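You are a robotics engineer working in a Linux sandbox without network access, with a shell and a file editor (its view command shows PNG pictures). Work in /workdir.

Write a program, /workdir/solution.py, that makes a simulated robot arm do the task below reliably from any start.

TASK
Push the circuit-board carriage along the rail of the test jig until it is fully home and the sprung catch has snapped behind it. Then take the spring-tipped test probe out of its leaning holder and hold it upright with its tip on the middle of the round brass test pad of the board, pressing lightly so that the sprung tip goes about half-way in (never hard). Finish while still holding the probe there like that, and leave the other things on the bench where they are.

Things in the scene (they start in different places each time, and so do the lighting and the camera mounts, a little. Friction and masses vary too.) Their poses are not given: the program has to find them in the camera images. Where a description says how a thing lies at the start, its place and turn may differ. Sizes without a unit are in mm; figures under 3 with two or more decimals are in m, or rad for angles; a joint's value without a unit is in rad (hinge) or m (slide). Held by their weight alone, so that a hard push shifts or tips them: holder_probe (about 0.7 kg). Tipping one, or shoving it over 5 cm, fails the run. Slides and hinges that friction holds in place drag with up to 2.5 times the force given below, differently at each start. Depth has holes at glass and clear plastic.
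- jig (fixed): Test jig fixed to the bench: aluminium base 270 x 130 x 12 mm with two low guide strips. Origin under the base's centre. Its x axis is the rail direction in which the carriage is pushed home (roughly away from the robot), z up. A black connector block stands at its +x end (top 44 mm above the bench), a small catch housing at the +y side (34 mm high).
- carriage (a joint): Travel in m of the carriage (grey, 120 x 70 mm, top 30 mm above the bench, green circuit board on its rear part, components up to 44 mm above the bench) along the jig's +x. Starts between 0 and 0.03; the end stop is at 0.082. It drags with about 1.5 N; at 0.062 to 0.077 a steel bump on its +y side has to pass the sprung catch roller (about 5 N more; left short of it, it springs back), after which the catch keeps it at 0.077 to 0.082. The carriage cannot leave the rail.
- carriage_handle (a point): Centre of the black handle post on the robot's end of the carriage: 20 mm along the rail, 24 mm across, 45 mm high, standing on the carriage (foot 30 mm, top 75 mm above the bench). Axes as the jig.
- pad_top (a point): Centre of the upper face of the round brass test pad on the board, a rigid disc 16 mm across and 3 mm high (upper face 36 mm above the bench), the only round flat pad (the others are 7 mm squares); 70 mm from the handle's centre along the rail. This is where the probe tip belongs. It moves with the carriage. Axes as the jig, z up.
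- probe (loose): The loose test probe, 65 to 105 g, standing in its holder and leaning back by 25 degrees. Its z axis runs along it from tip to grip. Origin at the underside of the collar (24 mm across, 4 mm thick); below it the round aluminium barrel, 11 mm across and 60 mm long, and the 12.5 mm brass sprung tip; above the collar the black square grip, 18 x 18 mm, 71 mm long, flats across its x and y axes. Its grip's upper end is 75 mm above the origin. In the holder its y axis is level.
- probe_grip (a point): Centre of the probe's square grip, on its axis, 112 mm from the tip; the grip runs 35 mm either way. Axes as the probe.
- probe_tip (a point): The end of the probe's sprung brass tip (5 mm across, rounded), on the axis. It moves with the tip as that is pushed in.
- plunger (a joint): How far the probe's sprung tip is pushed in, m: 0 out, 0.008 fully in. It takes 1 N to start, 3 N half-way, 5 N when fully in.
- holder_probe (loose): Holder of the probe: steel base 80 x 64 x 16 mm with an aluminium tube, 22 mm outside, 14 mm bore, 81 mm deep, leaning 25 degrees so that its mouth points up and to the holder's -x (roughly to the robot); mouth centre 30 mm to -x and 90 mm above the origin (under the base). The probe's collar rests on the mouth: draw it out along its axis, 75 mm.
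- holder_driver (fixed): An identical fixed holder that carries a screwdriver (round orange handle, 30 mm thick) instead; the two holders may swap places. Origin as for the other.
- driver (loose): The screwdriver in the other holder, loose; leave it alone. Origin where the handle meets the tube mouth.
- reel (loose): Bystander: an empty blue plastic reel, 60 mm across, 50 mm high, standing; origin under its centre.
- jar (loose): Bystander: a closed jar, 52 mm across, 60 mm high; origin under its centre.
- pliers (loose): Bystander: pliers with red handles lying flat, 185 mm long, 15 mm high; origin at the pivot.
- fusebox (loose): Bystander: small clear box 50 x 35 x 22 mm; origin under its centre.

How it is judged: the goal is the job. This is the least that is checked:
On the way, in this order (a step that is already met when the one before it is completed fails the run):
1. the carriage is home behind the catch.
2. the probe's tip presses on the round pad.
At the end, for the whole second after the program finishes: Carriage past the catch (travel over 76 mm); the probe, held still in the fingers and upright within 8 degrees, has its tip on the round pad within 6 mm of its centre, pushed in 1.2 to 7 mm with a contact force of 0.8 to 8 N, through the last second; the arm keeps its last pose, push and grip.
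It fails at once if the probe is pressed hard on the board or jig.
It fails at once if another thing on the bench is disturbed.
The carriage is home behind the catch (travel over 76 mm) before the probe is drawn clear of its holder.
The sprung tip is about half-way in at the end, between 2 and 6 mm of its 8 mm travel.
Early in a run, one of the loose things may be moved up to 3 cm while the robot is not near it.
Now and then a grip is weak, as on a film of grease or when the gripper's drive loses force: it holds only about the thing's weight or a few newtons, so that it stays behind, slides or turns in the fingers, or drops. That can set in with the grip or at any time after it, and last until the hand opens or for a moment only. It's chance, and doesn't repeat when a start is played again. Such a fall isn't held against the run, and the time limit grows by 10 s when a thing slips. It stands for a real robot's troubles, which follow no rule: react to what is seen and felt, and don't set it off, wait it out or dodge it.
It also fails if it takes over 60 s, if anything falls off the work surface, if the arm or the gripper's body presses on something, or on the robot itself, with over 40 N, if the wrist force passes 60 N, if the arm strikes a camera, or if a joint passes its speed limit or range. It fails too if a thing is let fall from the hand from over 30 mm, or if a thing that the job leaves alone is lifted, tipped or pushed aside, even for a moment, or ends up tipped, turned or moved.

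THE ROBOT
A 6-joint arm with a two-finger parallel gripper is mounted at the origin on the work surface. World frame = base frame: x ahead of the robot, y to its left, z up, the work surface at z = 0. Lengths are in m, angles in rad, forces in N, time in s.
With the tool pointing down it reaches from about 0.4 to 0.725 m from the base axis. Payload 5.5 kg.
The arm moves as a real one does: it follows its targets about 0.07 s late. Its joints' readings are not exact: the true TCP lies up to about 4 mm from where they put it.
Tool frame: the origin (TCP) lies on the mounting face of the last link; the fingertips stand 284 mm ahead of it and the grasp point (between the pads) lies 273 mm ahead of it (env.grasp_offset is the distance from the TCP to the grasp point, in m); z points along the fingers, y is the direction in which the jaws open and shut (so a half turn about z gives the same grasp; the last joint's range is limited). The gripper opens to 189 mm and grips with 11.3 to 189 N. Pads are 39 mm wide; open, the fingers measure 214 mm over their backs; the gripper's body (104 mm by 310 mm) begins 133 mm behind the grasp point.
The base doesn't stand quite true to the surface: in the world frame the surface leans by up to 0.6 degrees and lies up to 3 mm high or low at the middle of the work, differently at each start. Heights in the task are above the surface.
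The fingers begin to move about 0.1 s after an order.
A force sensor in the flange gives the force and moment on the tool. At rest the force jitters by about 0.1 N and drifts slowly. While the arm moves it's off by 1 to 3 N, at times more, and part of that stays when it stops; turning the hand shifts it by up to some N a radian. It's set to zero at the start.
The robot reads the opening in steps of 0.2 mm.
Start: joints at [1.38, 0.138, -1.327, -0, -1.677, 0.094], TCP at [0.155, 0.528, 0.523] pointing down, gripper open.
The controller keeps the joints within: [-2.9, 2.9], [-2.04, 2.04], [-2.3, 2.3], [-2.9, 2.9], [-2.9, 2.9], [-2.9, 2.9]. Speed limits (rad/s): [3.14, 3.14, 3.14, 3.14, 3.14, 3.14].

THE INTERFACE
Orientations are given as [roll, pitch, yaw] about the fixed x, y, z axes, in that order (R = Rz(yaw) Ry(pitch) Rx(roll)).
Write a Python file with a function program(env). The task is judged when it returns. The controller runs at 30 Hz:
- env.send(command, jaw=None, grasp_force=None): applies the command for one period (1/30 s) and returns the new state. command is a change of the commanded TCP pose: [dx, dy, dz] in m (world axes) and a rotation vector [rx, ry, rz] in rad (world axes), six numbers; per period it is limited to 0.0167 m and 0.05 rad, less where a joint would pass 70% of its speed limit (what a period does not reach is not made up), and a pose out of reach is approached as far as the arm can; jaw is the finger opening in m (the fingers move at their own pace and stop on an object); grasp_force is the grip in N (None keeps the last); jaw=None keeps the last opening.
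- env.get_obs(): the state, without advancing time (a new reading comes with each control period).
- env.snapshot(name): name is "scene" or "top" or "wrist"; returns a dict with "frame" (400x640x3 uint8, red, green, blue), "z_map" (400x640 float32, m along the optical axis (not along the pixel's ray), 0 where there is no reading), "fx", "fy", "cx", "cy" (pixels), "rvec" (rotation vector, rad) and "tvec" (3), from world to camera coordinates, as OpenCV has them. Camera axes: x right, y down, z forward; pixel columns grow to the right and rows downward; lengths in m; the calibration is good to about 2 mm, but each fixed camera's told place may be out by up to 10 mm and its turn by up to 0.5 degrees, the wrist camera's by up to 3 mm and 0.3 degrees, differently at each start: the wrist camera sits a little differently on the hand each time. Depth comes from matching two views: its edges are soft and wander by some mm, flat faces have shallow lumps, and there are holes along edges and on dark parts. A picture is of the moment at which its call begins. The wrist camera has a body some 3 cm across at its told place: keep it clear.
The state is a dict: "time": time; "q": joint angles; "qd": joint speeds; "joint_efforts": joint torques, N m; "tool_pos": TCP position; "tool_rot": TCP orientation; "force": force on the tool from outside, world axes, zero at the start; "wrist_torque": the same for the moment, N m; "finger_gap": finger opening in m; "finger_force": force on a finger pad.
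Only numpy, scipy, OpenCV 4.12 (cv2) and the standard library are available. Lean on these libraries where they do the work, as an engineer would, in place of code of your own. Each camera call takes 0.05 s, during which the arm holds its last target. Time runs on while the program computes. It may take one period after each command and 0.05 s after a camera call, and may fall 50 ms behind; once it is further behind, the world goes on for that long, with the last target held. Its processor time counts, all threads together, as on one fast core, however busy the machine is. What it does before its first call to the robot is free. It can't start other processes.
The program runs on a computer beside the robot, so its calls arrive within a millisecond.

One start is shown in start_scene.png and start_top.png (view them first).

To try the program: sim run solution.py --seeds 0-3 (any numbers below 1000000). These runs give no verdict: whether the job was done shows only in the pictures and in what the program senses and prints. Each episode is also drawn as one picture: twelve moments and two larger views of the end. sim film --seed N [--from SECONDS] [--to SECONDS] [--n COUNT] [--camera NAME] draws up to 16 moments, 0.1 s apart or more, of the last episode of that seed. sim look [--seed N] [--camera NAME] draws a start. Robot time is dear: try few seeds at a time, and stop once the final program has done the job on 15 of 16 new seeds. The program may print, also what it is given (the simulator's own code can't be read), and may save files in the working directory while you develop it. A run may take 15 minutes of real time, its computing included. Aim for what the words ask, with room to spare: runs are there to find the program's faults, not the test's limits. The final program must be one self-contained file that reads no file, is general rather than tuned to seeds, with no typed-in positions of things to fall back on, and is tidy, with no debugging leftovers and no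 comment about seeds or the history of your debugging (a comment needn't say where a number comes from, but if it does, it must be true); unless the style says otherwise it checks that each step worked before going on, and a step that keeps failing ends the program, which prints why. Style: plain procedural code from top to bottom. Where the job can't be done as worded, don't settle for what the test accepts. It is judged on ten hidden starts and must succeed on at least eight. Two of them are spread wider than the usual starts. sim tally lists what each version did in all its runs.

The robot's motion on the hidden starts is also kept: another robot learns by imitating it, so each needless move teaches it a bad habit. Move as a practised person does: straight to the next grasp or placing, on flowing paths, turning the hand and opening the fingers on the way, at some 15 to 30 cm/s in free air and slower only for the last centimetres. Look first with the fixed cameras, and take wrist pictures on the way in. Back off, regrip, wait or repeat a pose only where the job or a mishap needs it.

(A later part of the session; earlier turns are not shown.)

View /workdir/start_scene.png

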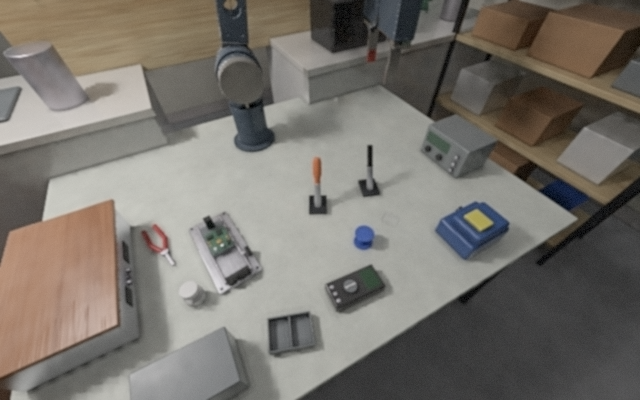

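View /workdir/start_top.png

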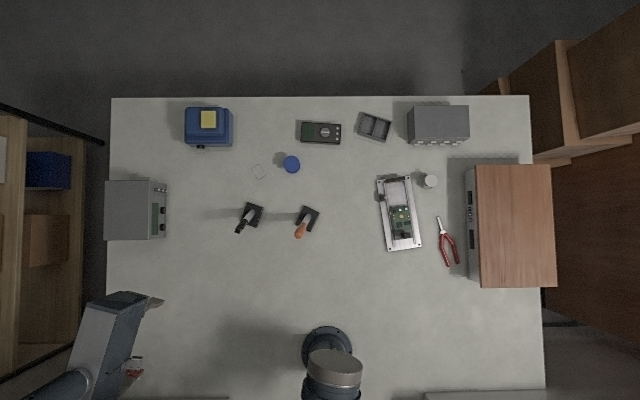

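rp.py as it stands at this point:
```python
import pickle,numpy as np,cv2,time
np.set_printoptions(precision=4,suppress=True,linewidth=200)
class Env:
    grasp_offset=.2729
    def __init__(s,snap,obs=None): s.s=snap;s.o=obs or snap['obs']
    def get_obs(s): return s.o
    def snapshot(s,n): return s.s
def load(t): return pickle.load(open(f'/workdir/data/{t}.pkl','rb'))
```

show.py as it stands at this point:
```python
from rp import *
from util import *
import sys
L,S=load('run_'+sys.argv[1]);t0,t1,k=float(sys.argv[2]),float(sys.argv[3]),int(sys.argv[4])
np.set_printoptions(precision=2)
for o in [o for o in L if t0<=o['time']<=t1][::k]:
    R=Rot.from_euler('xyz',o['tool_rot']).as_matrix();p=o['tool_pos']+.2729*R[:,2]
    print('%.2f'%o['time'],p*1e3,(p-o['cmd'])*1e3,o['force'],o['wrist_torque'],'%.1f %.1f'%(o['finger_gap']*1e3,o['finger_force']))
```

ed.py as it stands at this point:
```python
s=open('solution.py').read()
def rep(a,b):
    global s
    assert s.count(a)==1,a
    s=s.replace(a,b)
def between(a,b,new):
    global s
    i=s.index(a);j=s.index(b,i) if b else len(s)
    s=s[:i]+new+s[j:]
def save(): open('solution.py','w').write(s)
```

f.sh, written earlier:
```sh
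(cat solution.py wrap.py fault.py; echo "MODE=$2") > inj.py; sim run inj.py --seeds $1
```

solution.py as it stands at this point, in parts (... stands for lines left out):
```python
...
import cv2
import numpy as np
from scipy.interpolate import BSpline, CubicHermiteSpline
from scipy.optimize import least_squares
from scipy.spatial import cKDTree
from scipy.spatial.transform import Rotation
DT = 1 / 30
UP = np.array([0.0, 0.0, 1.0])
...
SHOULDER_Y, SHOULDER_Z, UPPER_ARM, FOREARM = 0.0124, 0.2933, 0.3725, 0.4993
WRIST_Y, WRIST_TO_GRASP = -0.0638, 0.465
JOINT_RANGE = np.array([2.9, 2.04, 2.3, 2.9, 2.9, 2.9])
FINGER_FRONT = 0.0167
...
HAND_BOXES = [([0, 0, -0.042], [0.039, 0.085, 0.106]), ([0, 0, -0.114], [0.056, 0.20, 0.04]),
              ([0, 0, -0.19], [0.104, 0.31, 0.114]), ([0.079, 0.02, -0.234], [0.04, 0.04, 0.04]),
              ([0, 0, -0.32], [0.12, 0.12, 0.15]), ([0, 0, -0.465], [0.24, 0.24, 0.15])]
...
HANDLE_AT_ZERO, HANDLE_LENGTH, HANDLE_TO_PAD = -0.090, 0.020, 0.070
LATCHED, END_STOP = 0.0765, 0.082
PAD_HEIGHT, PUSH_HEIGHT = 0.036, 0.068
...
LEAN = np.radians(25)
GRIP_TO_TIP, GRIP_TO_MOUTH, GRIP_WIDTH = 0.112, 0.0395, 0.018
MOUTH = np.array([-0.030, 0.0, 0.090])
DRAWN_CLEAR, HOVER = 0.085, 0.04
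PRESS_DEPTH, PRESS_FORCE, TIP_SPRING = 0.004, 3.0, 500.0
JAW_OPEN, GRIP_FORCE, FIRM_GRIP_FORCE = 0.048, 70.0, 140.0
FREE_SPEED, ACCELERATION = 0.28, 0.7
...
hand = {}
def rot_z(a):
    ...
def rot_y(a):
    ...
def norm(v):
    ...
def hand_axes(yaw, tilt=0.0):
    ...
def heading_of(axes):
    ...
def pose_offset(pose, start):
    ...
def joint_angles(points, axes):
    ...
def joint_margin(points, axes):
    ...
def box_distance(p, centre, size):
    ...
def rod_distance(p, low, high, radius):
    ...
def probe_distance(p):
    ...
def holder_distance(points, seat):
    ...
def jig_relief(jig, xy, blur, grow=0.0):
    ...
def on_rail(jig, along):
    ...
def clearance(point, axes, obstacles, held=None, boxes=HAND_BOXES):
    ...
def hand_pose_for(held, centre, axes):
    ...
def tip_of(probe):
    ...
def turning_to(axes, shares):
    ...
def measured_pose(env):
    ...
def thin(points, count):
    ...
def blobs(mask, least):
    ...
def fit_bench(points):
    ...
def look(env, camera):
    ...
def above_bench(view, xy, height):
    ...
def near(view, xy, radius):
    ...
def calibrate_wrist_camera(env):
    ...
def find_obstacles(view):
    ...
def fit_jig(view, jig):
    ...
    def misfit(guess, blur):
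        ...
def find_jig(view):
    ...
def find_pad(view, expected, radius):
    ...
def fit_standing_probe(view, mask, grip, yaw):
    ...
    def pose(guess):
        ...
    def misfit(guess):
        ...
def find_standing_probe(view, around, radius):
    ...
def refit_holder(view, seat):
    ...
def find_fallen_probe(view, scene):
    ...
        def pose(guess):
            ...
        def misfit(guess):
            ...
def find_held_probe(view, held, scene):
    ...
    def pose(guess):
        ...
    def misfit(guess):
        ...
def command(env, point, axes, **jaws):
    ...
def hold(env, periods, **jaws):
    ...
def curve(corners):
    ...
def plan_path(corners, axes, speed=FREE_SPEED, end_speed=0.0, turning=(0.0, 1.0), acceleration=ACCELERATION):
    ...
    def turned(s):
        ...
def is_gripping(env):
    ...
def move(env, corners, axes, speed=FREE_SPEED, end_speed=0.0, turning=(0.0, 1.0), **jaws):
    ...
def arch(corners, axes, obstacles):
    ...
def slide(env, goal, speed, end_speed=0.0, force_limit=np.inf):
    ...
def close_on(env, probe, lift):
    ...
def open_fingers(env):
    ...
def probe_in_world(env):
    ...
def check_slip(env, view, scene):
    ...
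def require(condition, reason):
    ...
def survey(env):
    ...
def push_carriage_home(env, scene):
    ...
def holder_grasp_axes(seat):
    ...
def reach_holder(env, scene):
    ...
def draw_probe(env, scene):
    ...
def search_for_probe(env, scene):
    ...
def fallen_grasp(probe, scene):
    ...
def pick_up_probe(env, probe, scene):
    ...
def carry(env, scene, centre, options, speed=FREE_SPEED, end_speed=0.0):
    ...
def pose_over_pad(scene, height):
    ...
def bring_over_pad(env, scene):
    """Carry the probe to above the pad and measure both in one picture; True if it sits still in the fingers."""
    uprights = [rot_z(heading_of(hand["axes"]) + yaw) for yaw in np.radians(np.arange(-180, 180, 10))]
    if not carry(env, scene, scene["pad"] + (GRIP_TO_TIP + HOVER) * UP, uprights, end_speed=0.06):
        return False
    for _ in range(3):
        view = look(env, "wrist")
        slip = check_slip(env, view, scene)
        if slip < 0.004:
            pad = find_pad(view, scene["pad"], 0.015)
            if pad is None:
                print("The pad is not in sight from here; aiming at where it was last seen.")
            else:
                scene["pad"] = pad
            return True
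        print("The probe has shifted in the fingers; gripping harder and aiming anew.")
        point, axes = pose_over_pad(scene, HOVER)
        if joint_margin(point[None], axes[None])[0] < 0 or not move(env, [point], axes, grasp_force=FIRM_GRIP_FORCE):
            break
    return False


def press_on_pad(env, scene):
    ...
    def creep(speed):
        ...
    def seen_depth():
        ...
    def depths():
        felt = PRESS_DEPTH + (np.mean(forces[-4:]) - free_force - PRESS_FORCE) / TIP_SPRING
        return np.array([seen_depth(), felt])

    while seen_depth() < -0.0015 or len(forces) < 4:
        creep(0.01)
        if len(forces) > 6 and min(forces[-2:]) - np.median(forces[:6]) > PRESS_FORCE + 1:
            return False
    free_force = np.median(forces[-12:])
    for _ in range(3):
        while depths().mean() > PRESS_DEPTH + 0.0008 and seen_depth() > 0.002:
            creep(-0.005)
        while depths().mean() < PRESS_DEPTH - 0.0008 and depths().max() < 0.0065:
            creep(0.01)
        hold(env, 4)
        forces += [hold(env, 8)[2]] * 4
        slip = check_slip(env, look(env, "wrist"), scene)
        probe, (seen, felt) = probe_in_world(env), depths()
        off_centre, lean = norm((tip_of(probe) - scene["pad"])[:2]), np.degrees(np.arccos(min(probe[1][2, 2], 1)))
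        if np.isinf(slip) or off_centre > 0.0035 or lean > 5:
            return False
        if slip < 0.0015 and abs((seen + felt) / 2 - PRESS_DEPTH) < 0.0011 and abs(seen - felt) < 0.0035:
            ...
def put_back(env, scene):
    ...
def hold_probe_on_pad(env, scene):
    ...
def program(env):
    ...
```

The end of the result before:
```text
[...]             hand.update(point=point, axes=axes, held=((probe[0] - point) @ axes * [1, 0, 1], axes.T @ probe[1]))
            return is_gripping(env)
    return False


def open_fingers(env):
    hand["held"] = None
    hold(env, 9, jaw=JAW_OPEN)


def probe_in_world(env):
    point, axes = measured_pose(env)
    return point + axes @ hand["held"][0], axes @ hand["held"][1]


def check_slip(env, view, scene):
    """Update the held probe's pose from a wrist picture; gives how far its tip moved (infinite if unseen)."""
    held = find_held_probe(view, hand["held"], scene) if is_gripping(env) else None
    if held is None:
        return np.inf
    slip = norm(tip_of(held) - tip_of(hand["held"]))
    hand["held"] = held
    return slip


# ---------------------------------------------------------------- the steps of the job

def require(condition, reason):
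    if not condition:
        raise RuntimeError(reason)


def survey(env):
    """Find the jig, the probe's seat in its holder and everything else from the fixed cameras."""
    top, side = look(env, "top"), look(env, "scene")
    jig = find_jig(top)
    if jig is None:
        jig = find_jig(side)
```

```bash
cd /workdir; python3 -c "
from rp import *
from solution import *
L,S=load('run_02972');hand.update(camera_shift=np.zeros(3),bench=np.zeros(3));r=[]
for s,h in ((S[-1],45),(S[-2],30)):
    v=look(Env(s),s['name']);c=v['turn']@(np.array([.6193,-.1831,.05])-v['eye']);u,w=c[0]/c[2]*v['fx']+v['cx'],c[1]/c[2]*v['fy']+v['cy']
    r.append(cv2.resize(cv2.getRectSubPix(s['frame'],(2*h,2*h),(u,w))[...,::-1],(720,720),interpolation=2))
cv2.imwrite('m.png',cv2.convertScaleAbs(np.hstack([r[0][::-1,::-1],r[1]]),alpha=1.8))"; python3 show.py 02972 20.5 22.2 2
```

View /workdir/m.png

```text
20.52 [ 612.6  -186.52  156.2 ] [-0.03  0.03  0.94] [-1.82 -4.29 -4.2 ] [-1.85  3.4   0.03] 17.6 70.0
20.58 [ 612.59 -186.5   155.58] [-0.03  0.05  0.99] [-1.29 -4.71 -3.59] [-1.82  3.4  -0.  ] 17.6 70.0
20.65 [ 612.6 -186.5  154.9] [-0.03  0.05  0.98] [-1.36 -4.12 -4.23] [-1.84  3.37  0.04] 17.6 70.0
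20.72 [ 612.63 -186.58  154.01] [ 0.01 -0.03  0.75] [-1.36 -4.46 -4.64] [-1.88  3.44 -0.01] 17.6 70.0
20.78 [ 612.64 -186.61  153.35] [ 0.02 -0.06  0.75] [-1.53 -4.29 -3.95] [-1.86  3.41  0.  ] 17.6 70.0
20.85 [ 612.62 -186.57  152.66] [ 0.   -0.02  0.73] [-1.45 -4.45 -4.16] [-1.85  3.4   0.01] 17.6 70.0
20.92 [ 612.64 -186.59  152.01] [ 0.02 -0.04  0.76] [-1.31 -4.22 -4.21] [-1.87  3.41  0.01] 17.6 70.0
20.98 [ 612.63 -186.58  151.33] [ 0.01 -0.03  0.74] [-1.71 -4.18 -4.5 ] [-1.87  3.41  0.02] 17.6 70.0
21.05 [ 612.62 -186.54  150.64] [-0.01  0.01  0.71] [-1.34 -5.16 -4.87] [-1.87  3.43 -0.  ] 17.6 70.0
21.12 [ 612.61 -186.55  149.98] [-0.01 -0.    0.72] [-0.95 -5.12 -4.43] [-1.86  3.41 -0.01] 17.6 70.0
21.18 [ 612.63 -186.53  149.31] [0.01 0.02 0.71] [-1.53 -4.43 -4.81] [-1.86  3.41  0.  ] 17.6 70.0
21.25 [ 612.63 -186.56  148.65] [ 0.01 -0.01  0.73] [-0.99 -4.   -4.55] [-1.86  3.41  0.  ] 17.6 70.0
21.32 [ 612.64 -186.55  148.01] [0.02 0.   0.75] [-0.73 -4.41 -4.43] [-1.83  3.37 -0.01] 17.6 70.0
21.38 [ 612.67 -186.58  147.42] [ 0.04 -0.03  0.83] [-0.87 -4.06 -2.8 ] [-1.64  3.08  0.06] 17.6 70.0
21.45 [ 612.67 -186.57  146.8 ] [ 0.05 -0.02  0.87] [-1.85 -4.15 -2.32] [-1.61  3.01  0.07] 17.6 70.0
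21.52 [ 612.66 -186.55  146.17] [ 0.04 -0.    0.91] [-1.58 -4.08 -2.39] [-1.57  2.93  0.08] 17.6 70.0
21.58 [ 612.65 -186.52  145.68] [0.03 0.03 0.42] [-1.55 -4.48 -2.66] [-1.61  2.91 -0.01] 17.6 70.0
21.65 [ 612.65 -186.53  145.6 ] [0.03 0.03 0.34] [-1.46 -4.27 -2.33] [-1.58  2.87  0.  ] 17.6 70.0
21.72 [ 612.64 -186.51  145.6 ] [0.02 0.04 0.34] [-1.24 -4.35 -2.15] [-1.58  2.86 -0.  ] 17.6 70.0
21.78 [ 612.65 -186.53  145.62] [0.03 0.02 0.36] [-1.38 -4.15 -2.  ] [-1.56  2.87  0.01] 17.6 70.0
21.85 [ 612.65 -186.52  145.61] [0.02 0.03 0.36] [-1.31 -4.21 -2.08] [-1.57  2.87  0.01] 17.6 70.0
21.92 [ 612.66 -186.55  145.63] [0.04 0.   0.37] [-1.2  -4.27 -2.12] [-1.57  2.87  0.01] 17.6 70.0
22.03 [ 612.65 -186.51  145.61] [0.03 0.04 0.35] [-1.23 -4.24 -2.24] [-1.56  2.87  0.02] 17.6 70.0
22.10 [ 612.66 -186.55  145.58] [ 0.04 -0.    0.33] [-1.57 -3.79 -2.07] [-1.53  2.87  0.11] 17.6 70.0
22.17 [ 612.7  -186.65  145.45] [ 0.08 -0.1   0.19] [-1.51 -3.77 -1.93] [-1.48  2.84  0.15] 17.6 70.0
```

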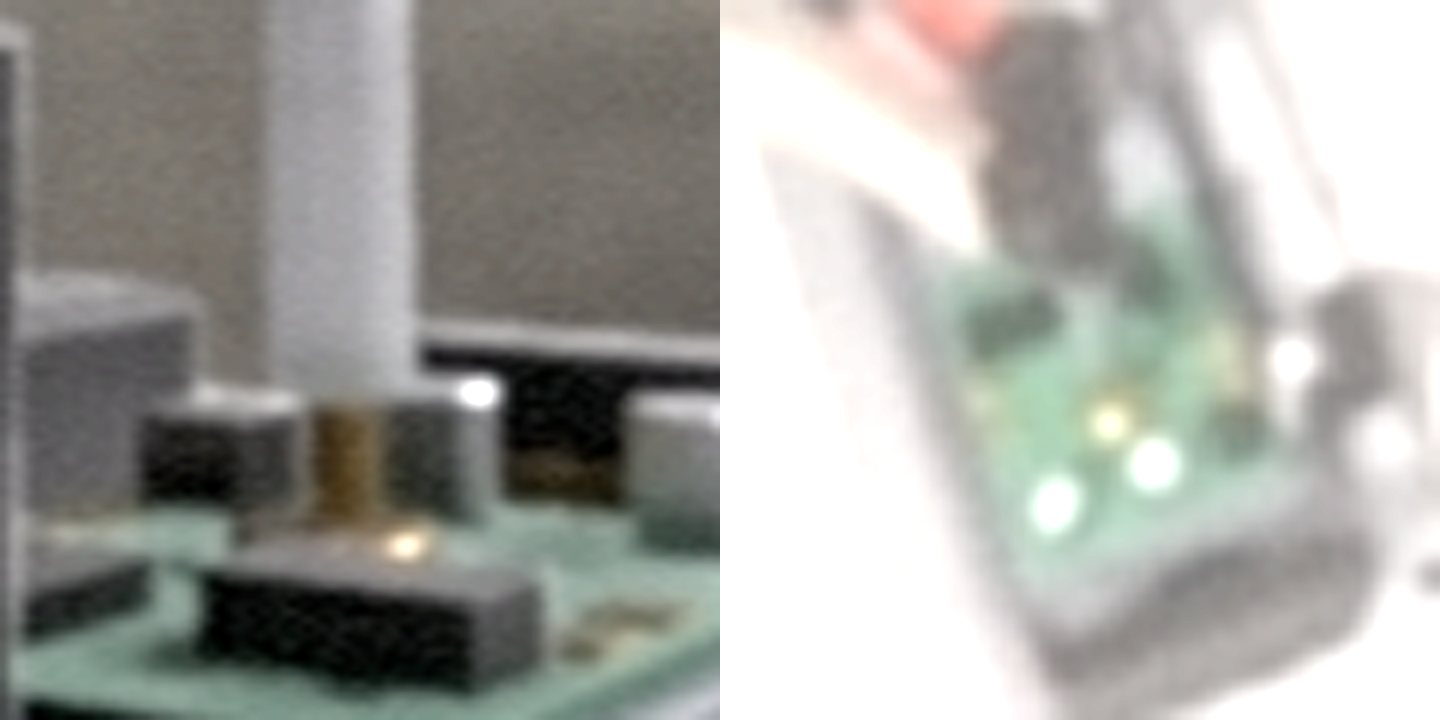

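```bash
cd /workdir; python3 -c "
from rp import *
from solution import *
for t,se,fe in (('98588',4.7,3.7),('75502',3.5,5.0),('31315',4.1,4.4),('37940',4.2,3.9),('13643',5.1,4.5),('25100',4.3,3.8),('29699',3.8,4.3),('00549',4.1,3.8),('02972',5.5,2.3),('83130',4.3,4.2),('25348',4.3,3.7),('29499',4.3,3.8),('49125',4.5,4.9)):
    L,S=load('run_'+t);L=L[-85:-30];z=np.array([measured_pose(Env(0,o))[0][2] for o in L])*1e3;z-=z[-1];F=np.array([o['force'][2] for o in L]);k=z<10;z,F=z[k],F[k]
    D=np.arange(0,8,.1);e=[np.std(F-(z<d)*(1+.5*(d-z))) for d in D];print(t,se,fe,D[np.argmin(e)].round(1),min(e).round(2))
"
```

```text
98588 4.7 3.7 4.0 0.28
75502 3.5 5.0 4.0 0.41
31315 4.1 4.4 5.0 0.29
37940 4.2 3.9 4.2 0.33
13643 5.1 4.5 4.5 0.26
25100 4.3 3.8 3.4 0.24
29699 3.8 4.3 3.1 0.36
00549 4.1 3.8 4.0 0.24
02972 5.5 2.3 2.3 0.31
83130 4.3 4.2 3.8 0.28
25348 4.3 3.7 4.2 0.32
29499 4.3 3.8 3.8 0.24
49125 4.5 4.9 4.4 0.28
```

```bash
cd /workdir; python3 - <<'E'
from ed import *
rep('''            if pad is None:
                print("The pad is not in sight from here; aiming at where it was last seen.")
            else:
                scene["pad"] = pad
''','''            scene["pad_in_sight"] = pad is not None
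            if pad is None:
                print("The pad is not in sight from here; aiming at where it was last seen and pressing by feel.")
            else:
                scene["pad"] = pad
''')
rep('''        if slip < 0.0015 and abs((seen''','''        if not scene["pad_in_sight"] and felt > 0.0005:
            scene["pad"], seen = scene["pad"] + (felt - seen) * UP, felt
        if slip < 0.0015 and abs((seen''')
save()
E
sh f.sh 6 "('open',62,8,.03)" | tail -7; grep -n "DBG\|seed" solution.py; sim run solution.py --seeds 100-107
```

```text
      t=22.0 slip 0.2 [-1.4691  0.      7.4162] swing 86.6 ff 70
    The tip does not rest half-way in; gripping harder and setting it again.
      t=22.7 slip 0.2 [-1.5337  0.      7.4749] swing 86.7 ff 140
    Probe on the pad, 0.0 mm off centre and leaning 0.1 degrees; its tip is in by 3.6 mm as seen, 3.6 mm as felt.
    log 02972
seed 6 drawn, picture: /workdir/pics/film_43_6.png
1 run
seed 100: ran (15.95 s)
  peaks (forces smoothed over 0.04 s; joint_speed as a share of its limit): {'wrist_N': 11.09, 'joint_speed': 0.31}
  printed:
    Probe on the pad, 0.5 mm off centre and leaning 0.0 degrees; its tip is in by 3.2 mm as seen, 3.3 mm as felt.
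seed 101: ran (16.42 s)
  peaks (forces smoothed over 0.04 s; joint_speed as a share of its limit): {'wrist_N': 10.49, 'joint_speed': 0.43}
  printed:
    Probe on the pad, 0.8 mm off centre and leaning 0.2 degrees; its tip is in by 3.1 mm as seen, 4.0 mm as felt.
seed 102: ran (14.65 s)
  peaks (forces smoothed over 0.04 s; joint_speed as a share of its limit): {'wrist_N': 16.28, 'joint_speed': 0.26}
  printed:
    Probe on the pad, 0.6 mm off centre and leaning 0.2 degrees; its tip is in by 4.2 mm as seen, 4.4 mm as felt.
seed 103: ran (17.18 s)
  peaks (forces smoothed over 0.04 s; joint_speed as a share of its limit): {'wrist_N': 10.74, 'joint_speed': 0.32}
  printed:
    Probe on the pad, 0.7 mm off centre and leaning 0.2 degrees; its tip is in by 4.4 mm as seen, 5.4 mm as felt.
seed 104: ran (14.45 s)
  peaks (forces smoothed over 0.04 s; joint_speed as a share of its limit): {'wrist_N': 10.39, 'joint_speed': 0.37}
  printed:
    Probe on the pad, 0.3 mm off centre and leaning 0.0 degrees; its tip is in by 4.2 mm as seen, 4.5 mm as felt.
seed 105: ran (15.02 s)
  peaks (forces smoothed over 0.04 s; joint_speed as a share of its limit): {'wrist_N': 10.65, 'joint_speed': 0.52}
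  printed:
    Probe on the pad, 0.4 mm off centre and leaning 0.1 degrees; its tip is in by 4.5 mm as seen, 4.2 mm as felt.
seed 106: ran (15.48 s)
  peaks (forces smoothed over 0.04 s; joint_speed as a share of its limit): {'wrist_N': 11.05, 'joint_speed': 0.42}
  printed:
    Probe on the pad, 0.3 mm off centre and leaning 0.2 degrees; its tip is in by 4.6 mm as seen, 4.3 mm as felt.
seed 107: ran (14.25 s)
  peaks (forces smoothed over 0.04 s; joint_speed as a share of its limit): {'wrist_N': 16.06, 'joint_speed': 0.38}
  printed:
    Probe on the pad, 0.3 mm off centre and leaning 0.1 degrees; its tip is in by 4.3 mm as seen, 4.3 mm as felt.
seed 100 drawn, picture: /workdir/pics/film_51_100.png
seed 101 drawn, picture: /workdir/pics/film_51_101.png
seed 102 drawn, picture: /workdir/pics/film_51_102.png
seed 103 drawn, picture: /workdir/pics/film_51_103.png
seed 104 drawn, picture: /workdir/pics/film_51_104.png
seed 105 drawn, picture: /workdir/pics/film_51_105.png
seed 106 drawn, picture: /workdir/pics/film_51_106.png
seed 107 drawn, picture: /workdir/pics/film_51_107.png
8 run
```

```bash
cd /workdir; sim run solution.py --seeds 108-115 | grep -v drawn; python3 -c "
import cv2,glob,numpy as np
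A=[];B=[]
for s in range(100,116):
    im=cv2.imread(glob.glob(f'pics/film_*_{s}.png')[0]);a=cv2.resize(im[790:950,190:390],(450,360),interpolation=2);cv2.putText(a,str(s),(5,20),0,.7,(0,255,255),2);A.append(a)
    f,l=im[50:215,30:270],im[500:665,930:1170];B.append(cv2.resize(np.hstack([f,l]),None,fx=1.33,fy=1.33,interpolation=2))
B+=[B[0]*0]*2
cv2.imwrite('m.png',np.vstack([np.hstack(A[i:i+4]) for i in range(0,16,4)]));cv2.imwrite('m2.png',np.vstack([np.hstack(B[i:i+3]) for i in range(0,18,3)]))"
```

View /workdir/m.png

View /workdir/m2.png

```text
seed 108: ran (16.83 s)
  peaks (forces smoothed over 0.04 s; joint_speed as a share of its limit): {'wrist_N': 11.18, 'joint_speed': 0.37}
  printed:
    The tip does not rest half-way in; gripping harder and setting it again.
    Probe on the pad, 0.5 mm off centre and leaning 0.0 degrees; its tip is in by 3.6 mm as seen, 3.3 mm as felt.
seed 109: ran (14.92 s)
  peaks (forces smoothed over 0.04 s; joint_speed as a share of its limit): {'wrist_N': 15.55, 'joint_speed': 0.28}
  printed:
    Probe on the pad, 0.6 mm off centre and leaning 0.1 degrees; its tip is in by 4.6 mm as seen, 3.5 mm as felt.
seed 110: ran (15.92 s)
  peaks (forces smoothed over 0.04 s; joint_speed as a share of its limit): {'wrist_N': 9.97, 'joint_speed': 0.4}
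  printed:
    Probe on the pad, 0.4 mm off centre and leaning 0.1 degrees; its tip is in by 4.4 mm as seen, 3.4 mm as felt.
seed 111: ran (15.22 s)
  peaks (forces smoothed over 0.04 s; joint_speed as a share of its limit): {'wrist_N': 18.74, 'joint_speed': 0.49}
  printed:
    Probe on the pad, 0.4 mm off centre and leaning 0.0 degrees; its tip is in by 4.7 mm as seen, 4.1 mm as felt.
seed 112: ran (16.4 s)
  peaks (forces smoothed over 0.04 s; joint_speed as a share of its limit): {'wrist_N': 10.87, 'joint_speed': 0.39}
  printed:
    The probe has shifted in the fingers; gripping harder and aiming anew.
    The probe has shifted in the fingers; gripping harder and aiming anew.
    The pad is not in sight from here; aiming at where it was last seen and pressing by feel.
    The tip does not rest half-way in; gripping harder and setting it again.
    Probe on the pad, 0.6 mm off centre and leaning 0.1 degrees; its tip is in by 3.7 mm as seen, 3.7 mm as felt.
seed 113: ran (16.68 s)
  peaks (forces smoothed over 0.04 s; joint_speed as a share of its limit): {'wrist_N': 10.41, 'joint_speed': 0.41}
  printed:
    Probe on the pad, 0.7 mm off centre and leaning 0.1 degrees; its tip is in by 4.5 mm as seen, 4.1 mm as felt.
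seed 114: ran (15.05 s)
  peaks (forces smoothed over 0.04 s; joint_speed as a share of its limit): {'wrist_N': 10.53, 'joint_speed': 0.38}
  printed:
    Probe on the pad, 0.2 mm off centre and leaning 0.0 degrees; its tip is in by 4.5 mm as seen, 4.6 mm as felt.
seed 115: ran (15.92 s)
  peaks (forces smoothed over 0.04 s; joint_speed as a share of its limit): {'wrist_N': 10.74, 'joint_speed': 0.48}
  printed:
    Probe on the pad, 0.8 mm off centre and leaning 0.4 degrees; its tip is in by 3.9 mm as seen, 4.0 mm as felt.
8 run
```

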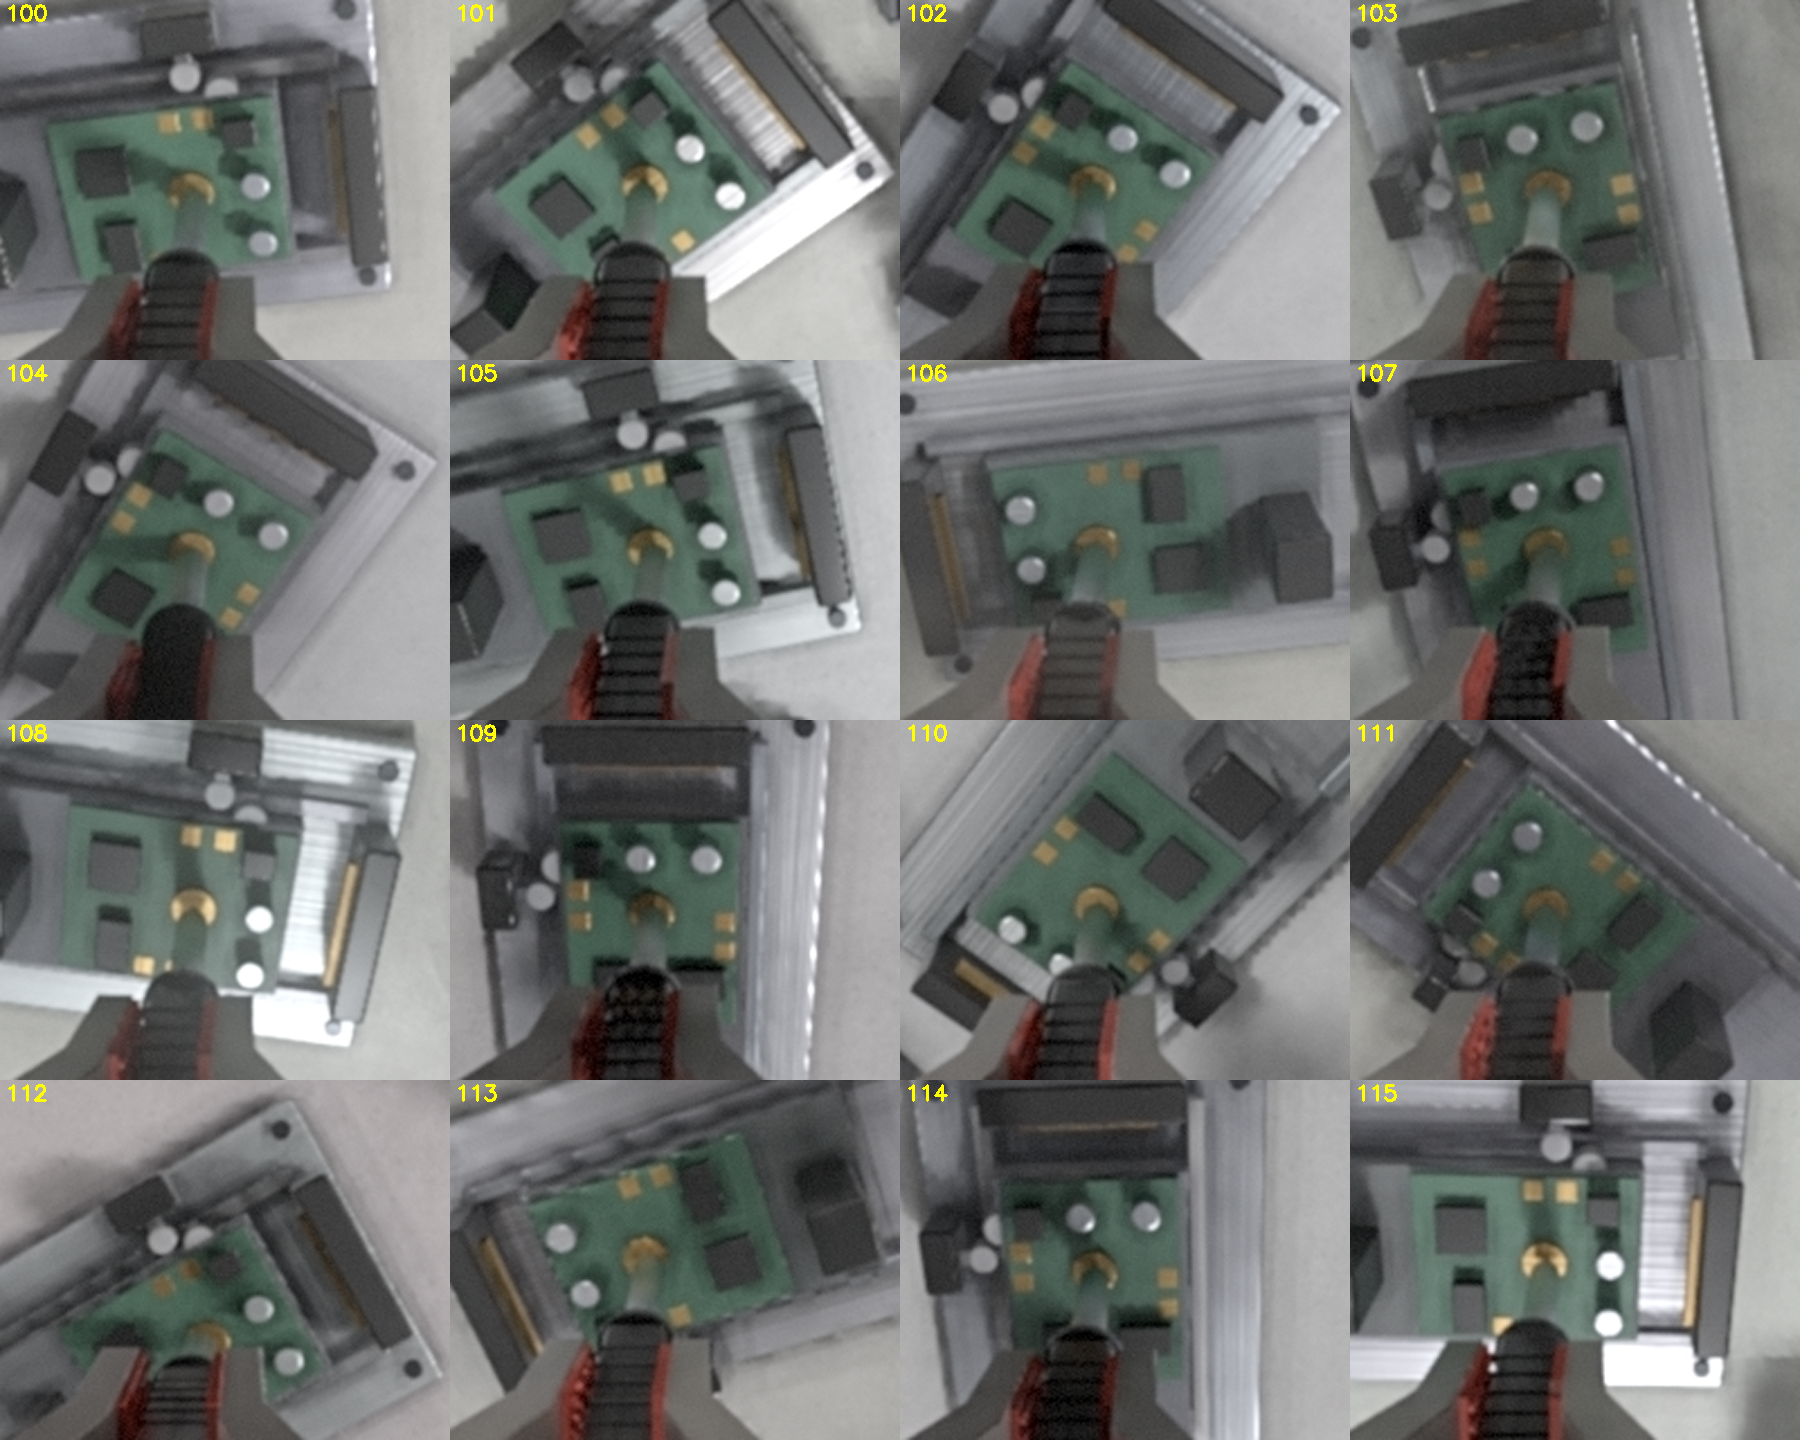

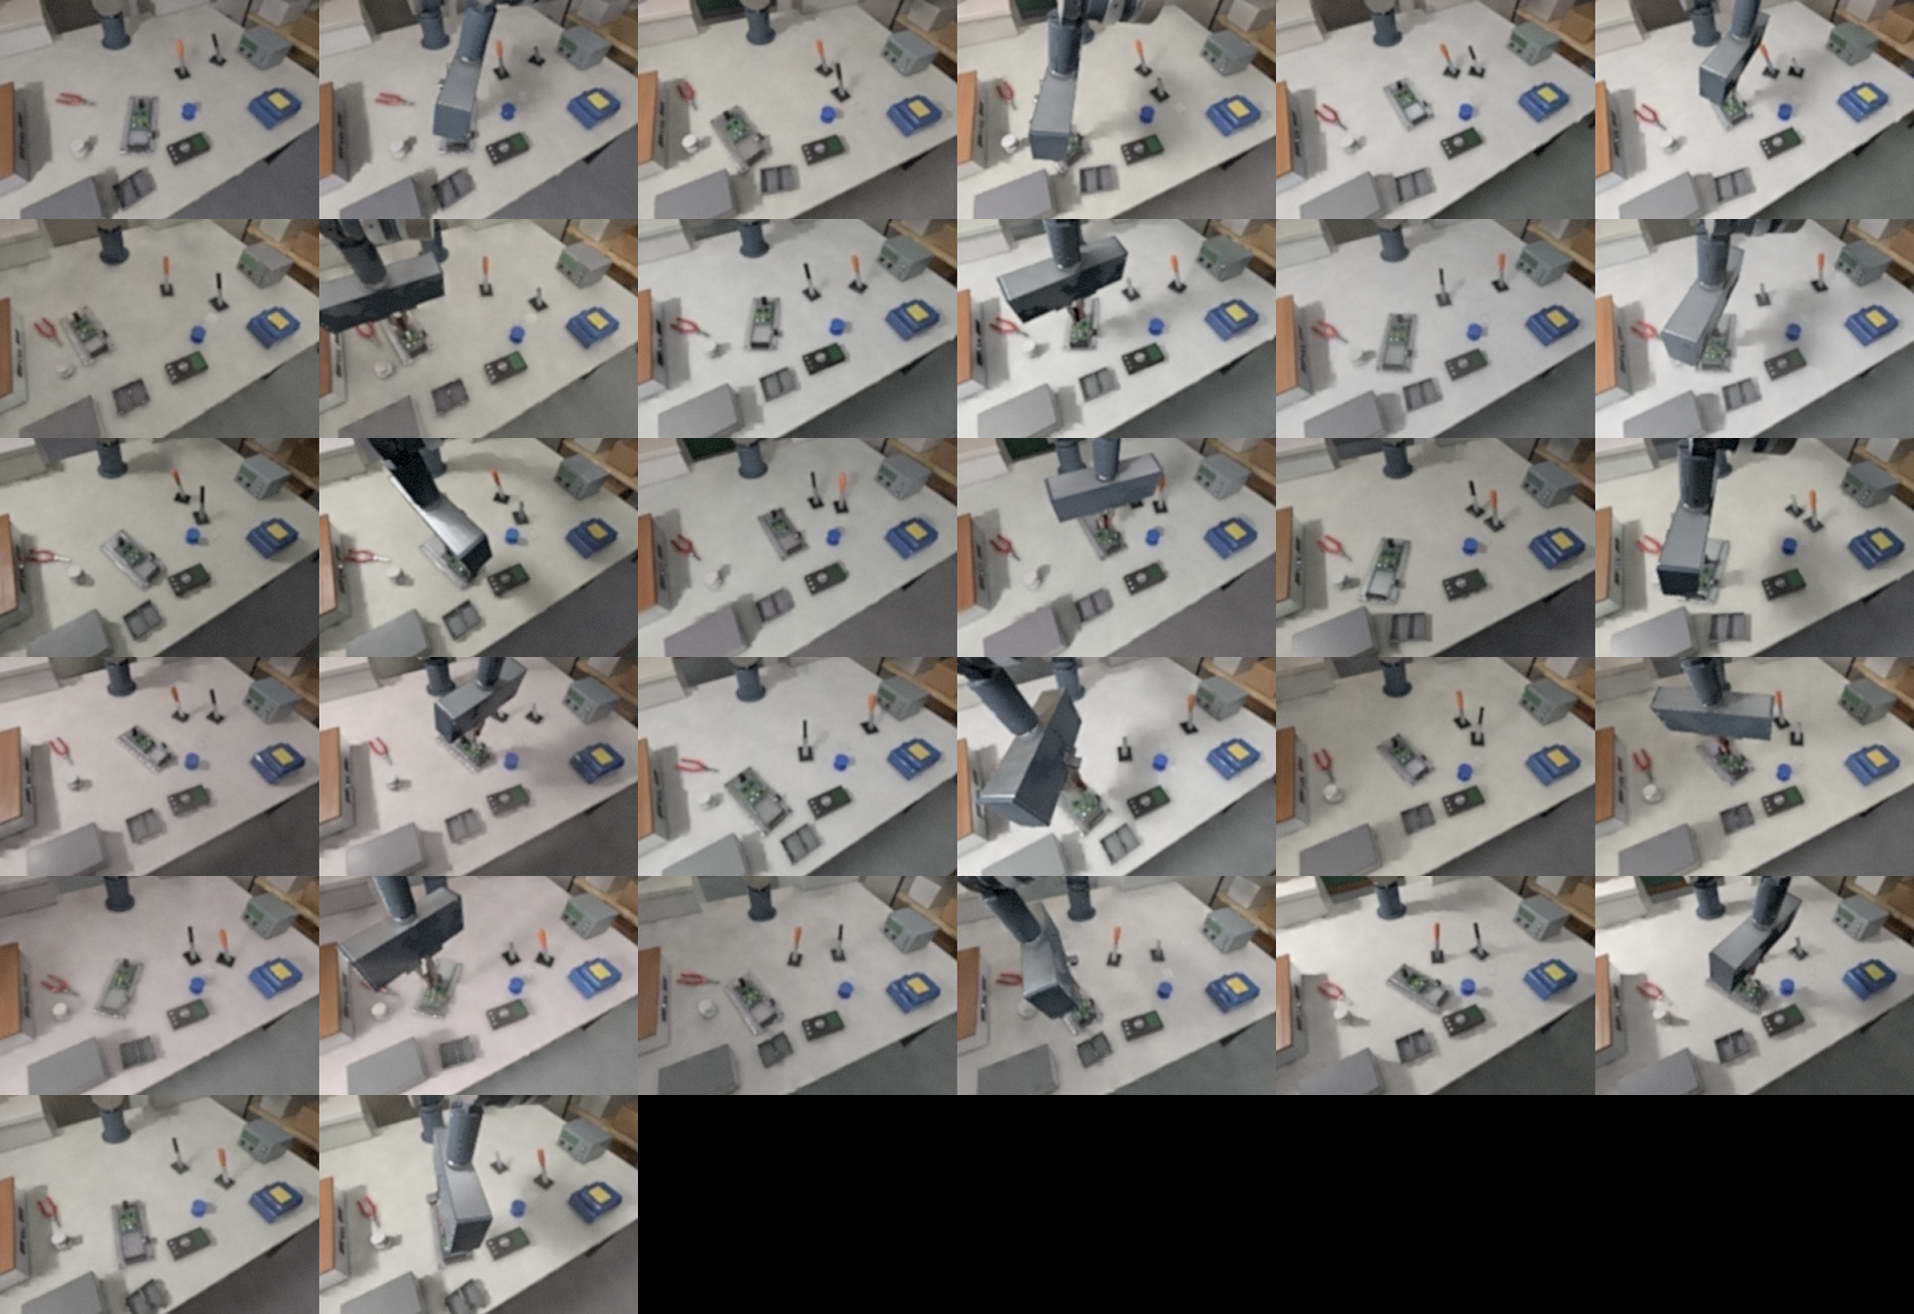

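```bash
cd /workdir; p=$(sim film --seed 112 --from 9.5 --to 16.3 --n 12 --camera wrist | grep -o '/workdir.*png'); cp $p m.png; sim tally | tail -12; python3 -m py_compile solution.py; wc -l solution.py; grep -n "open(\|pickle\|DBG" solution.py; sed -n 1,42p solution.py; sed -n '/^def hold_probe_on_pad/,$p' solution.py
```

View /workdir/m.png

```text
version 12, inj.py: 1 runs, on seeds 6; peak wrist force 10 N, highest fall 116 mm, largest shift of a thing to be left alone 2 mm
version 13, inj.py: 2 runs, on seeds 9-10; peak wrist force 11 N, highest fall 117 mm, largest shift of a thing to be left alone 2 mm
version 14, inj.py: 1 runs, on seeds 6; peak wrist force 10 N, highest fall 116 mm, largest shift of a thing to be left alone 2 mm
version 15, inj.py: 1 runs, on seeds 9; peak wrist force 11 N, highest fall 117 mm, largest shift of a thing to be left alone 2 mm
version 16, inj.py: 1 runs, on seeds 11; peak wrist force 9 N, highest fall 0 mm, largest shift of a thing to be left alone 0 mm
version 17, dev.py: 8 runs, on seeds 12-19; peak wrist force 26 N, highest fall 0 mm, largest shift of a thing to be left alone 1 mm
version 18, inj.py: 1 runs, on seeds 15; peak wrist force 22 N, highest fall 0 mm, largest shift of a thing to be left alone 1 mm
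version 19, inj.py: 1 runs, on seeds 6; peak wrist force 10 N, highest fall 106 mm, largest shift of a thing to be left alone 2 mm
version 20, inj.py: 1 runs, on seeds 9; peak wrist force 12 N, highest fall 104 mm, largest shift of a thing to be left alone 1 mm
version 21, inj.py: 1 runs, on seeds 12; peak wrist force 12 N, highest fall 0 mm, largest shift of a thing to be left alone 1 mm
version 22, inj.py: 1 runs, on seeds 6; peak wrist force 10 N, highest fall 106 mm, largest shift of a thing to be left alone 2 mm
version 23, solution.py as it stands: 16 runs, on seeds 100-115; peak wrist force 19 N, highest fall 0 mm, largest shift of a thing to be left alone 2 mm
867 solution.py
"""Push the jig's carriage home, then hold the sprung test probe on the board's round pad."""
import cv2
import numpy as np
from scipy.interpolate import BSpline, CubicHermiteSpline
from scipy.optimize import least_squares
from scipy.spatial import cKDTree
from scipy.spatial.transform import Rotation

DT = 1 / 30
UP = np.array([0.0, 0.0, 1.0])

# Arm and hand (m, rad).
SHOULDER_Y, SHOULDER_Z, UPPER_ARM, FOREARM = 0.0124, 0.2933, 0.3725, 0.4993
WRIST_Y, WRIST_TO_GRASP = -0.0638, 0.465
JOINT_RANGE = np.array([2.9, 2.04, 2.3, 2.9, 2.9, 2.9])
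FINGER_FRONT = 0.0167
# Fingers, finger slides, body, camera and wrist as (centre, size), in tool axes from the grasp point.
HAND_BOXES = [([0, 0, -0.042], [0.039, 0.085, 0.106]), ([0, 0, -0.114], [0.056, 0.20, 0.04]),
              ([0, 0, -0.19], [0.104, 0.31, 0.114]), ([0.079, 0.02, -0.234], [0.04, 0.04, 0.04]),
              ([0, 0, -0.32], [0.12, 0.12, 0.15]), ([0, 0, -0.465], [0.24, 0.24, 0.15])]

# Jig: places along the rail in its own frame, heights above the bench.
HANDLE_AT_ZERO, HANDLE_LENGTH, HANDLE_TO_PAD = -0.090, 0.020, 0.070
LATCHED, END_STOP = 0.0765, 0.082
PAD_HEIGHT, PUSH_HEIGHT = 0.036, 0.068

# Probe: its pose is that of the centre of its grip, z from tip to grip.
LEAN = np.radians(25)
GRIP_TO_TIP, GRIP_TO_MOUTH, GRIP_WIDTH = 0.112, 0.0395, 0.018
MOUTH = np.array([-0.030, 0.0, 0.090])
DRAWN_CLEAR, HOVER = 0.085, 0.04
PRESS_DEPTH, PRESS_FORCE, TIP_SPRING = 0.004, 3.0, 500.0

JAW_OPEN, GRIP_FORCE, FIRM_GRIP_FORCE = 0.048, 70.0, 140.0
FREE_SPEED, ACCELERATION = 0.28, 0.7

# The running state: the grasp point's ordered "point", "axes" and "speed"; the "trim" on that order and the
# "target" last sent with it; "held", the probe's pose in tool axes or None; the wrist "camera_shift"; and
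# the "bench" plane last seen.
hand = {}


def hold_probe_on_pad(env, scene):
    """Fetch the probe and hold it on the pad, starting over from wherever it ends up after a slip."""
    at_holder = reach_holder(env, scene)
    for _ in range(5):
        if not at_holder:
            probe, standing = search_for_probe(env, scene)
            if standing:
                scene["seat"], at_holder = probe, True
                reach_holder(env, scene)
        taken = draw_probe(env, scene) if at_holder else pick_up_probe(env, probe, scene)
        if taken and bring_over_pad(env, scene) and press_on_pad(env, scene):
            return
        print("The probe is not held as it should be; taking it anew.")
        at_holder = hand["held"] is not None and is_gripping(env) and put_back(env, scene)
        if not at_holder:
            hand["held"] = None
            over_holder = norm(hand["point"] - scene["seat"][0] - 0.05 * scene["seat"][1][:, 2]) < 0.07
            at_holder = over_holder and reach_holder(env, scene)
    raise RuntimeError("the grip on the probe keeps failing")


def program(env):
    point, axes = measured_pose(env)
    hand.update(point=point, axes=axes, speed=0.0, target=(point, axes), trim=np.zeros(6),
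                held=None, camera_shift=np.zeros(3), bench=np.zeros(3))
    try:
        scene = survey(env)
        calibrate_wrist_camera(env)
        push_carriage_home(env, scene)
        hold_probe_on_pad(env, scene)
    except RuntimeError as reason:
        print(f"Stopped: {reason}.")
```

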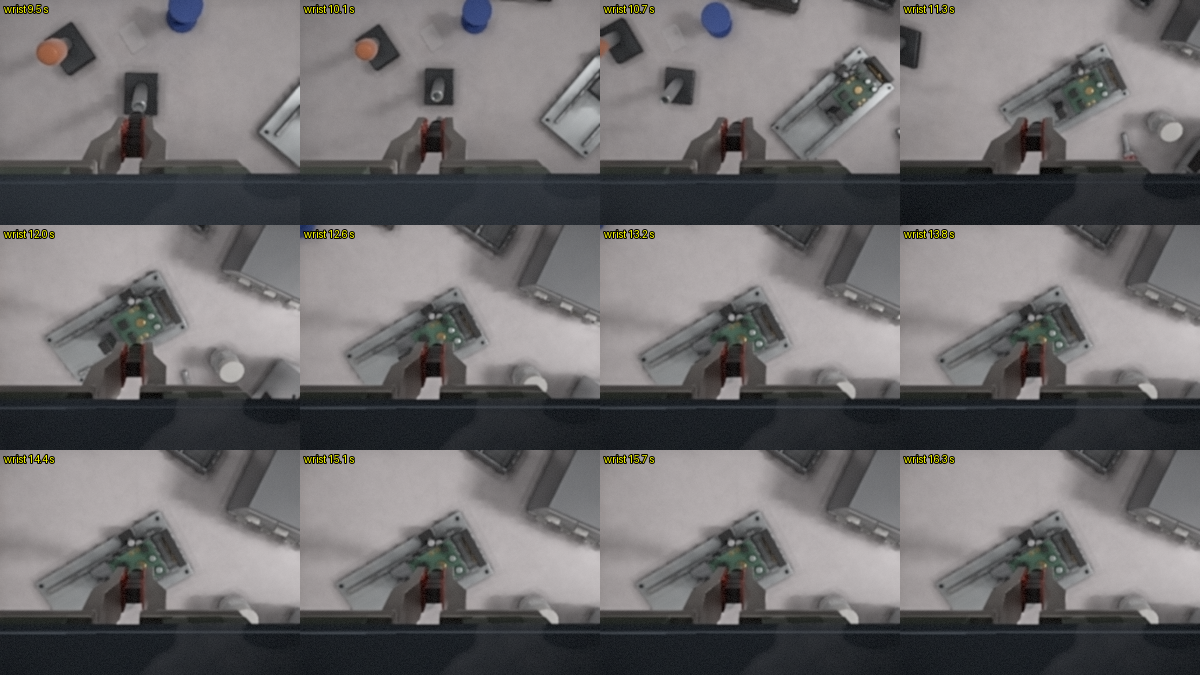

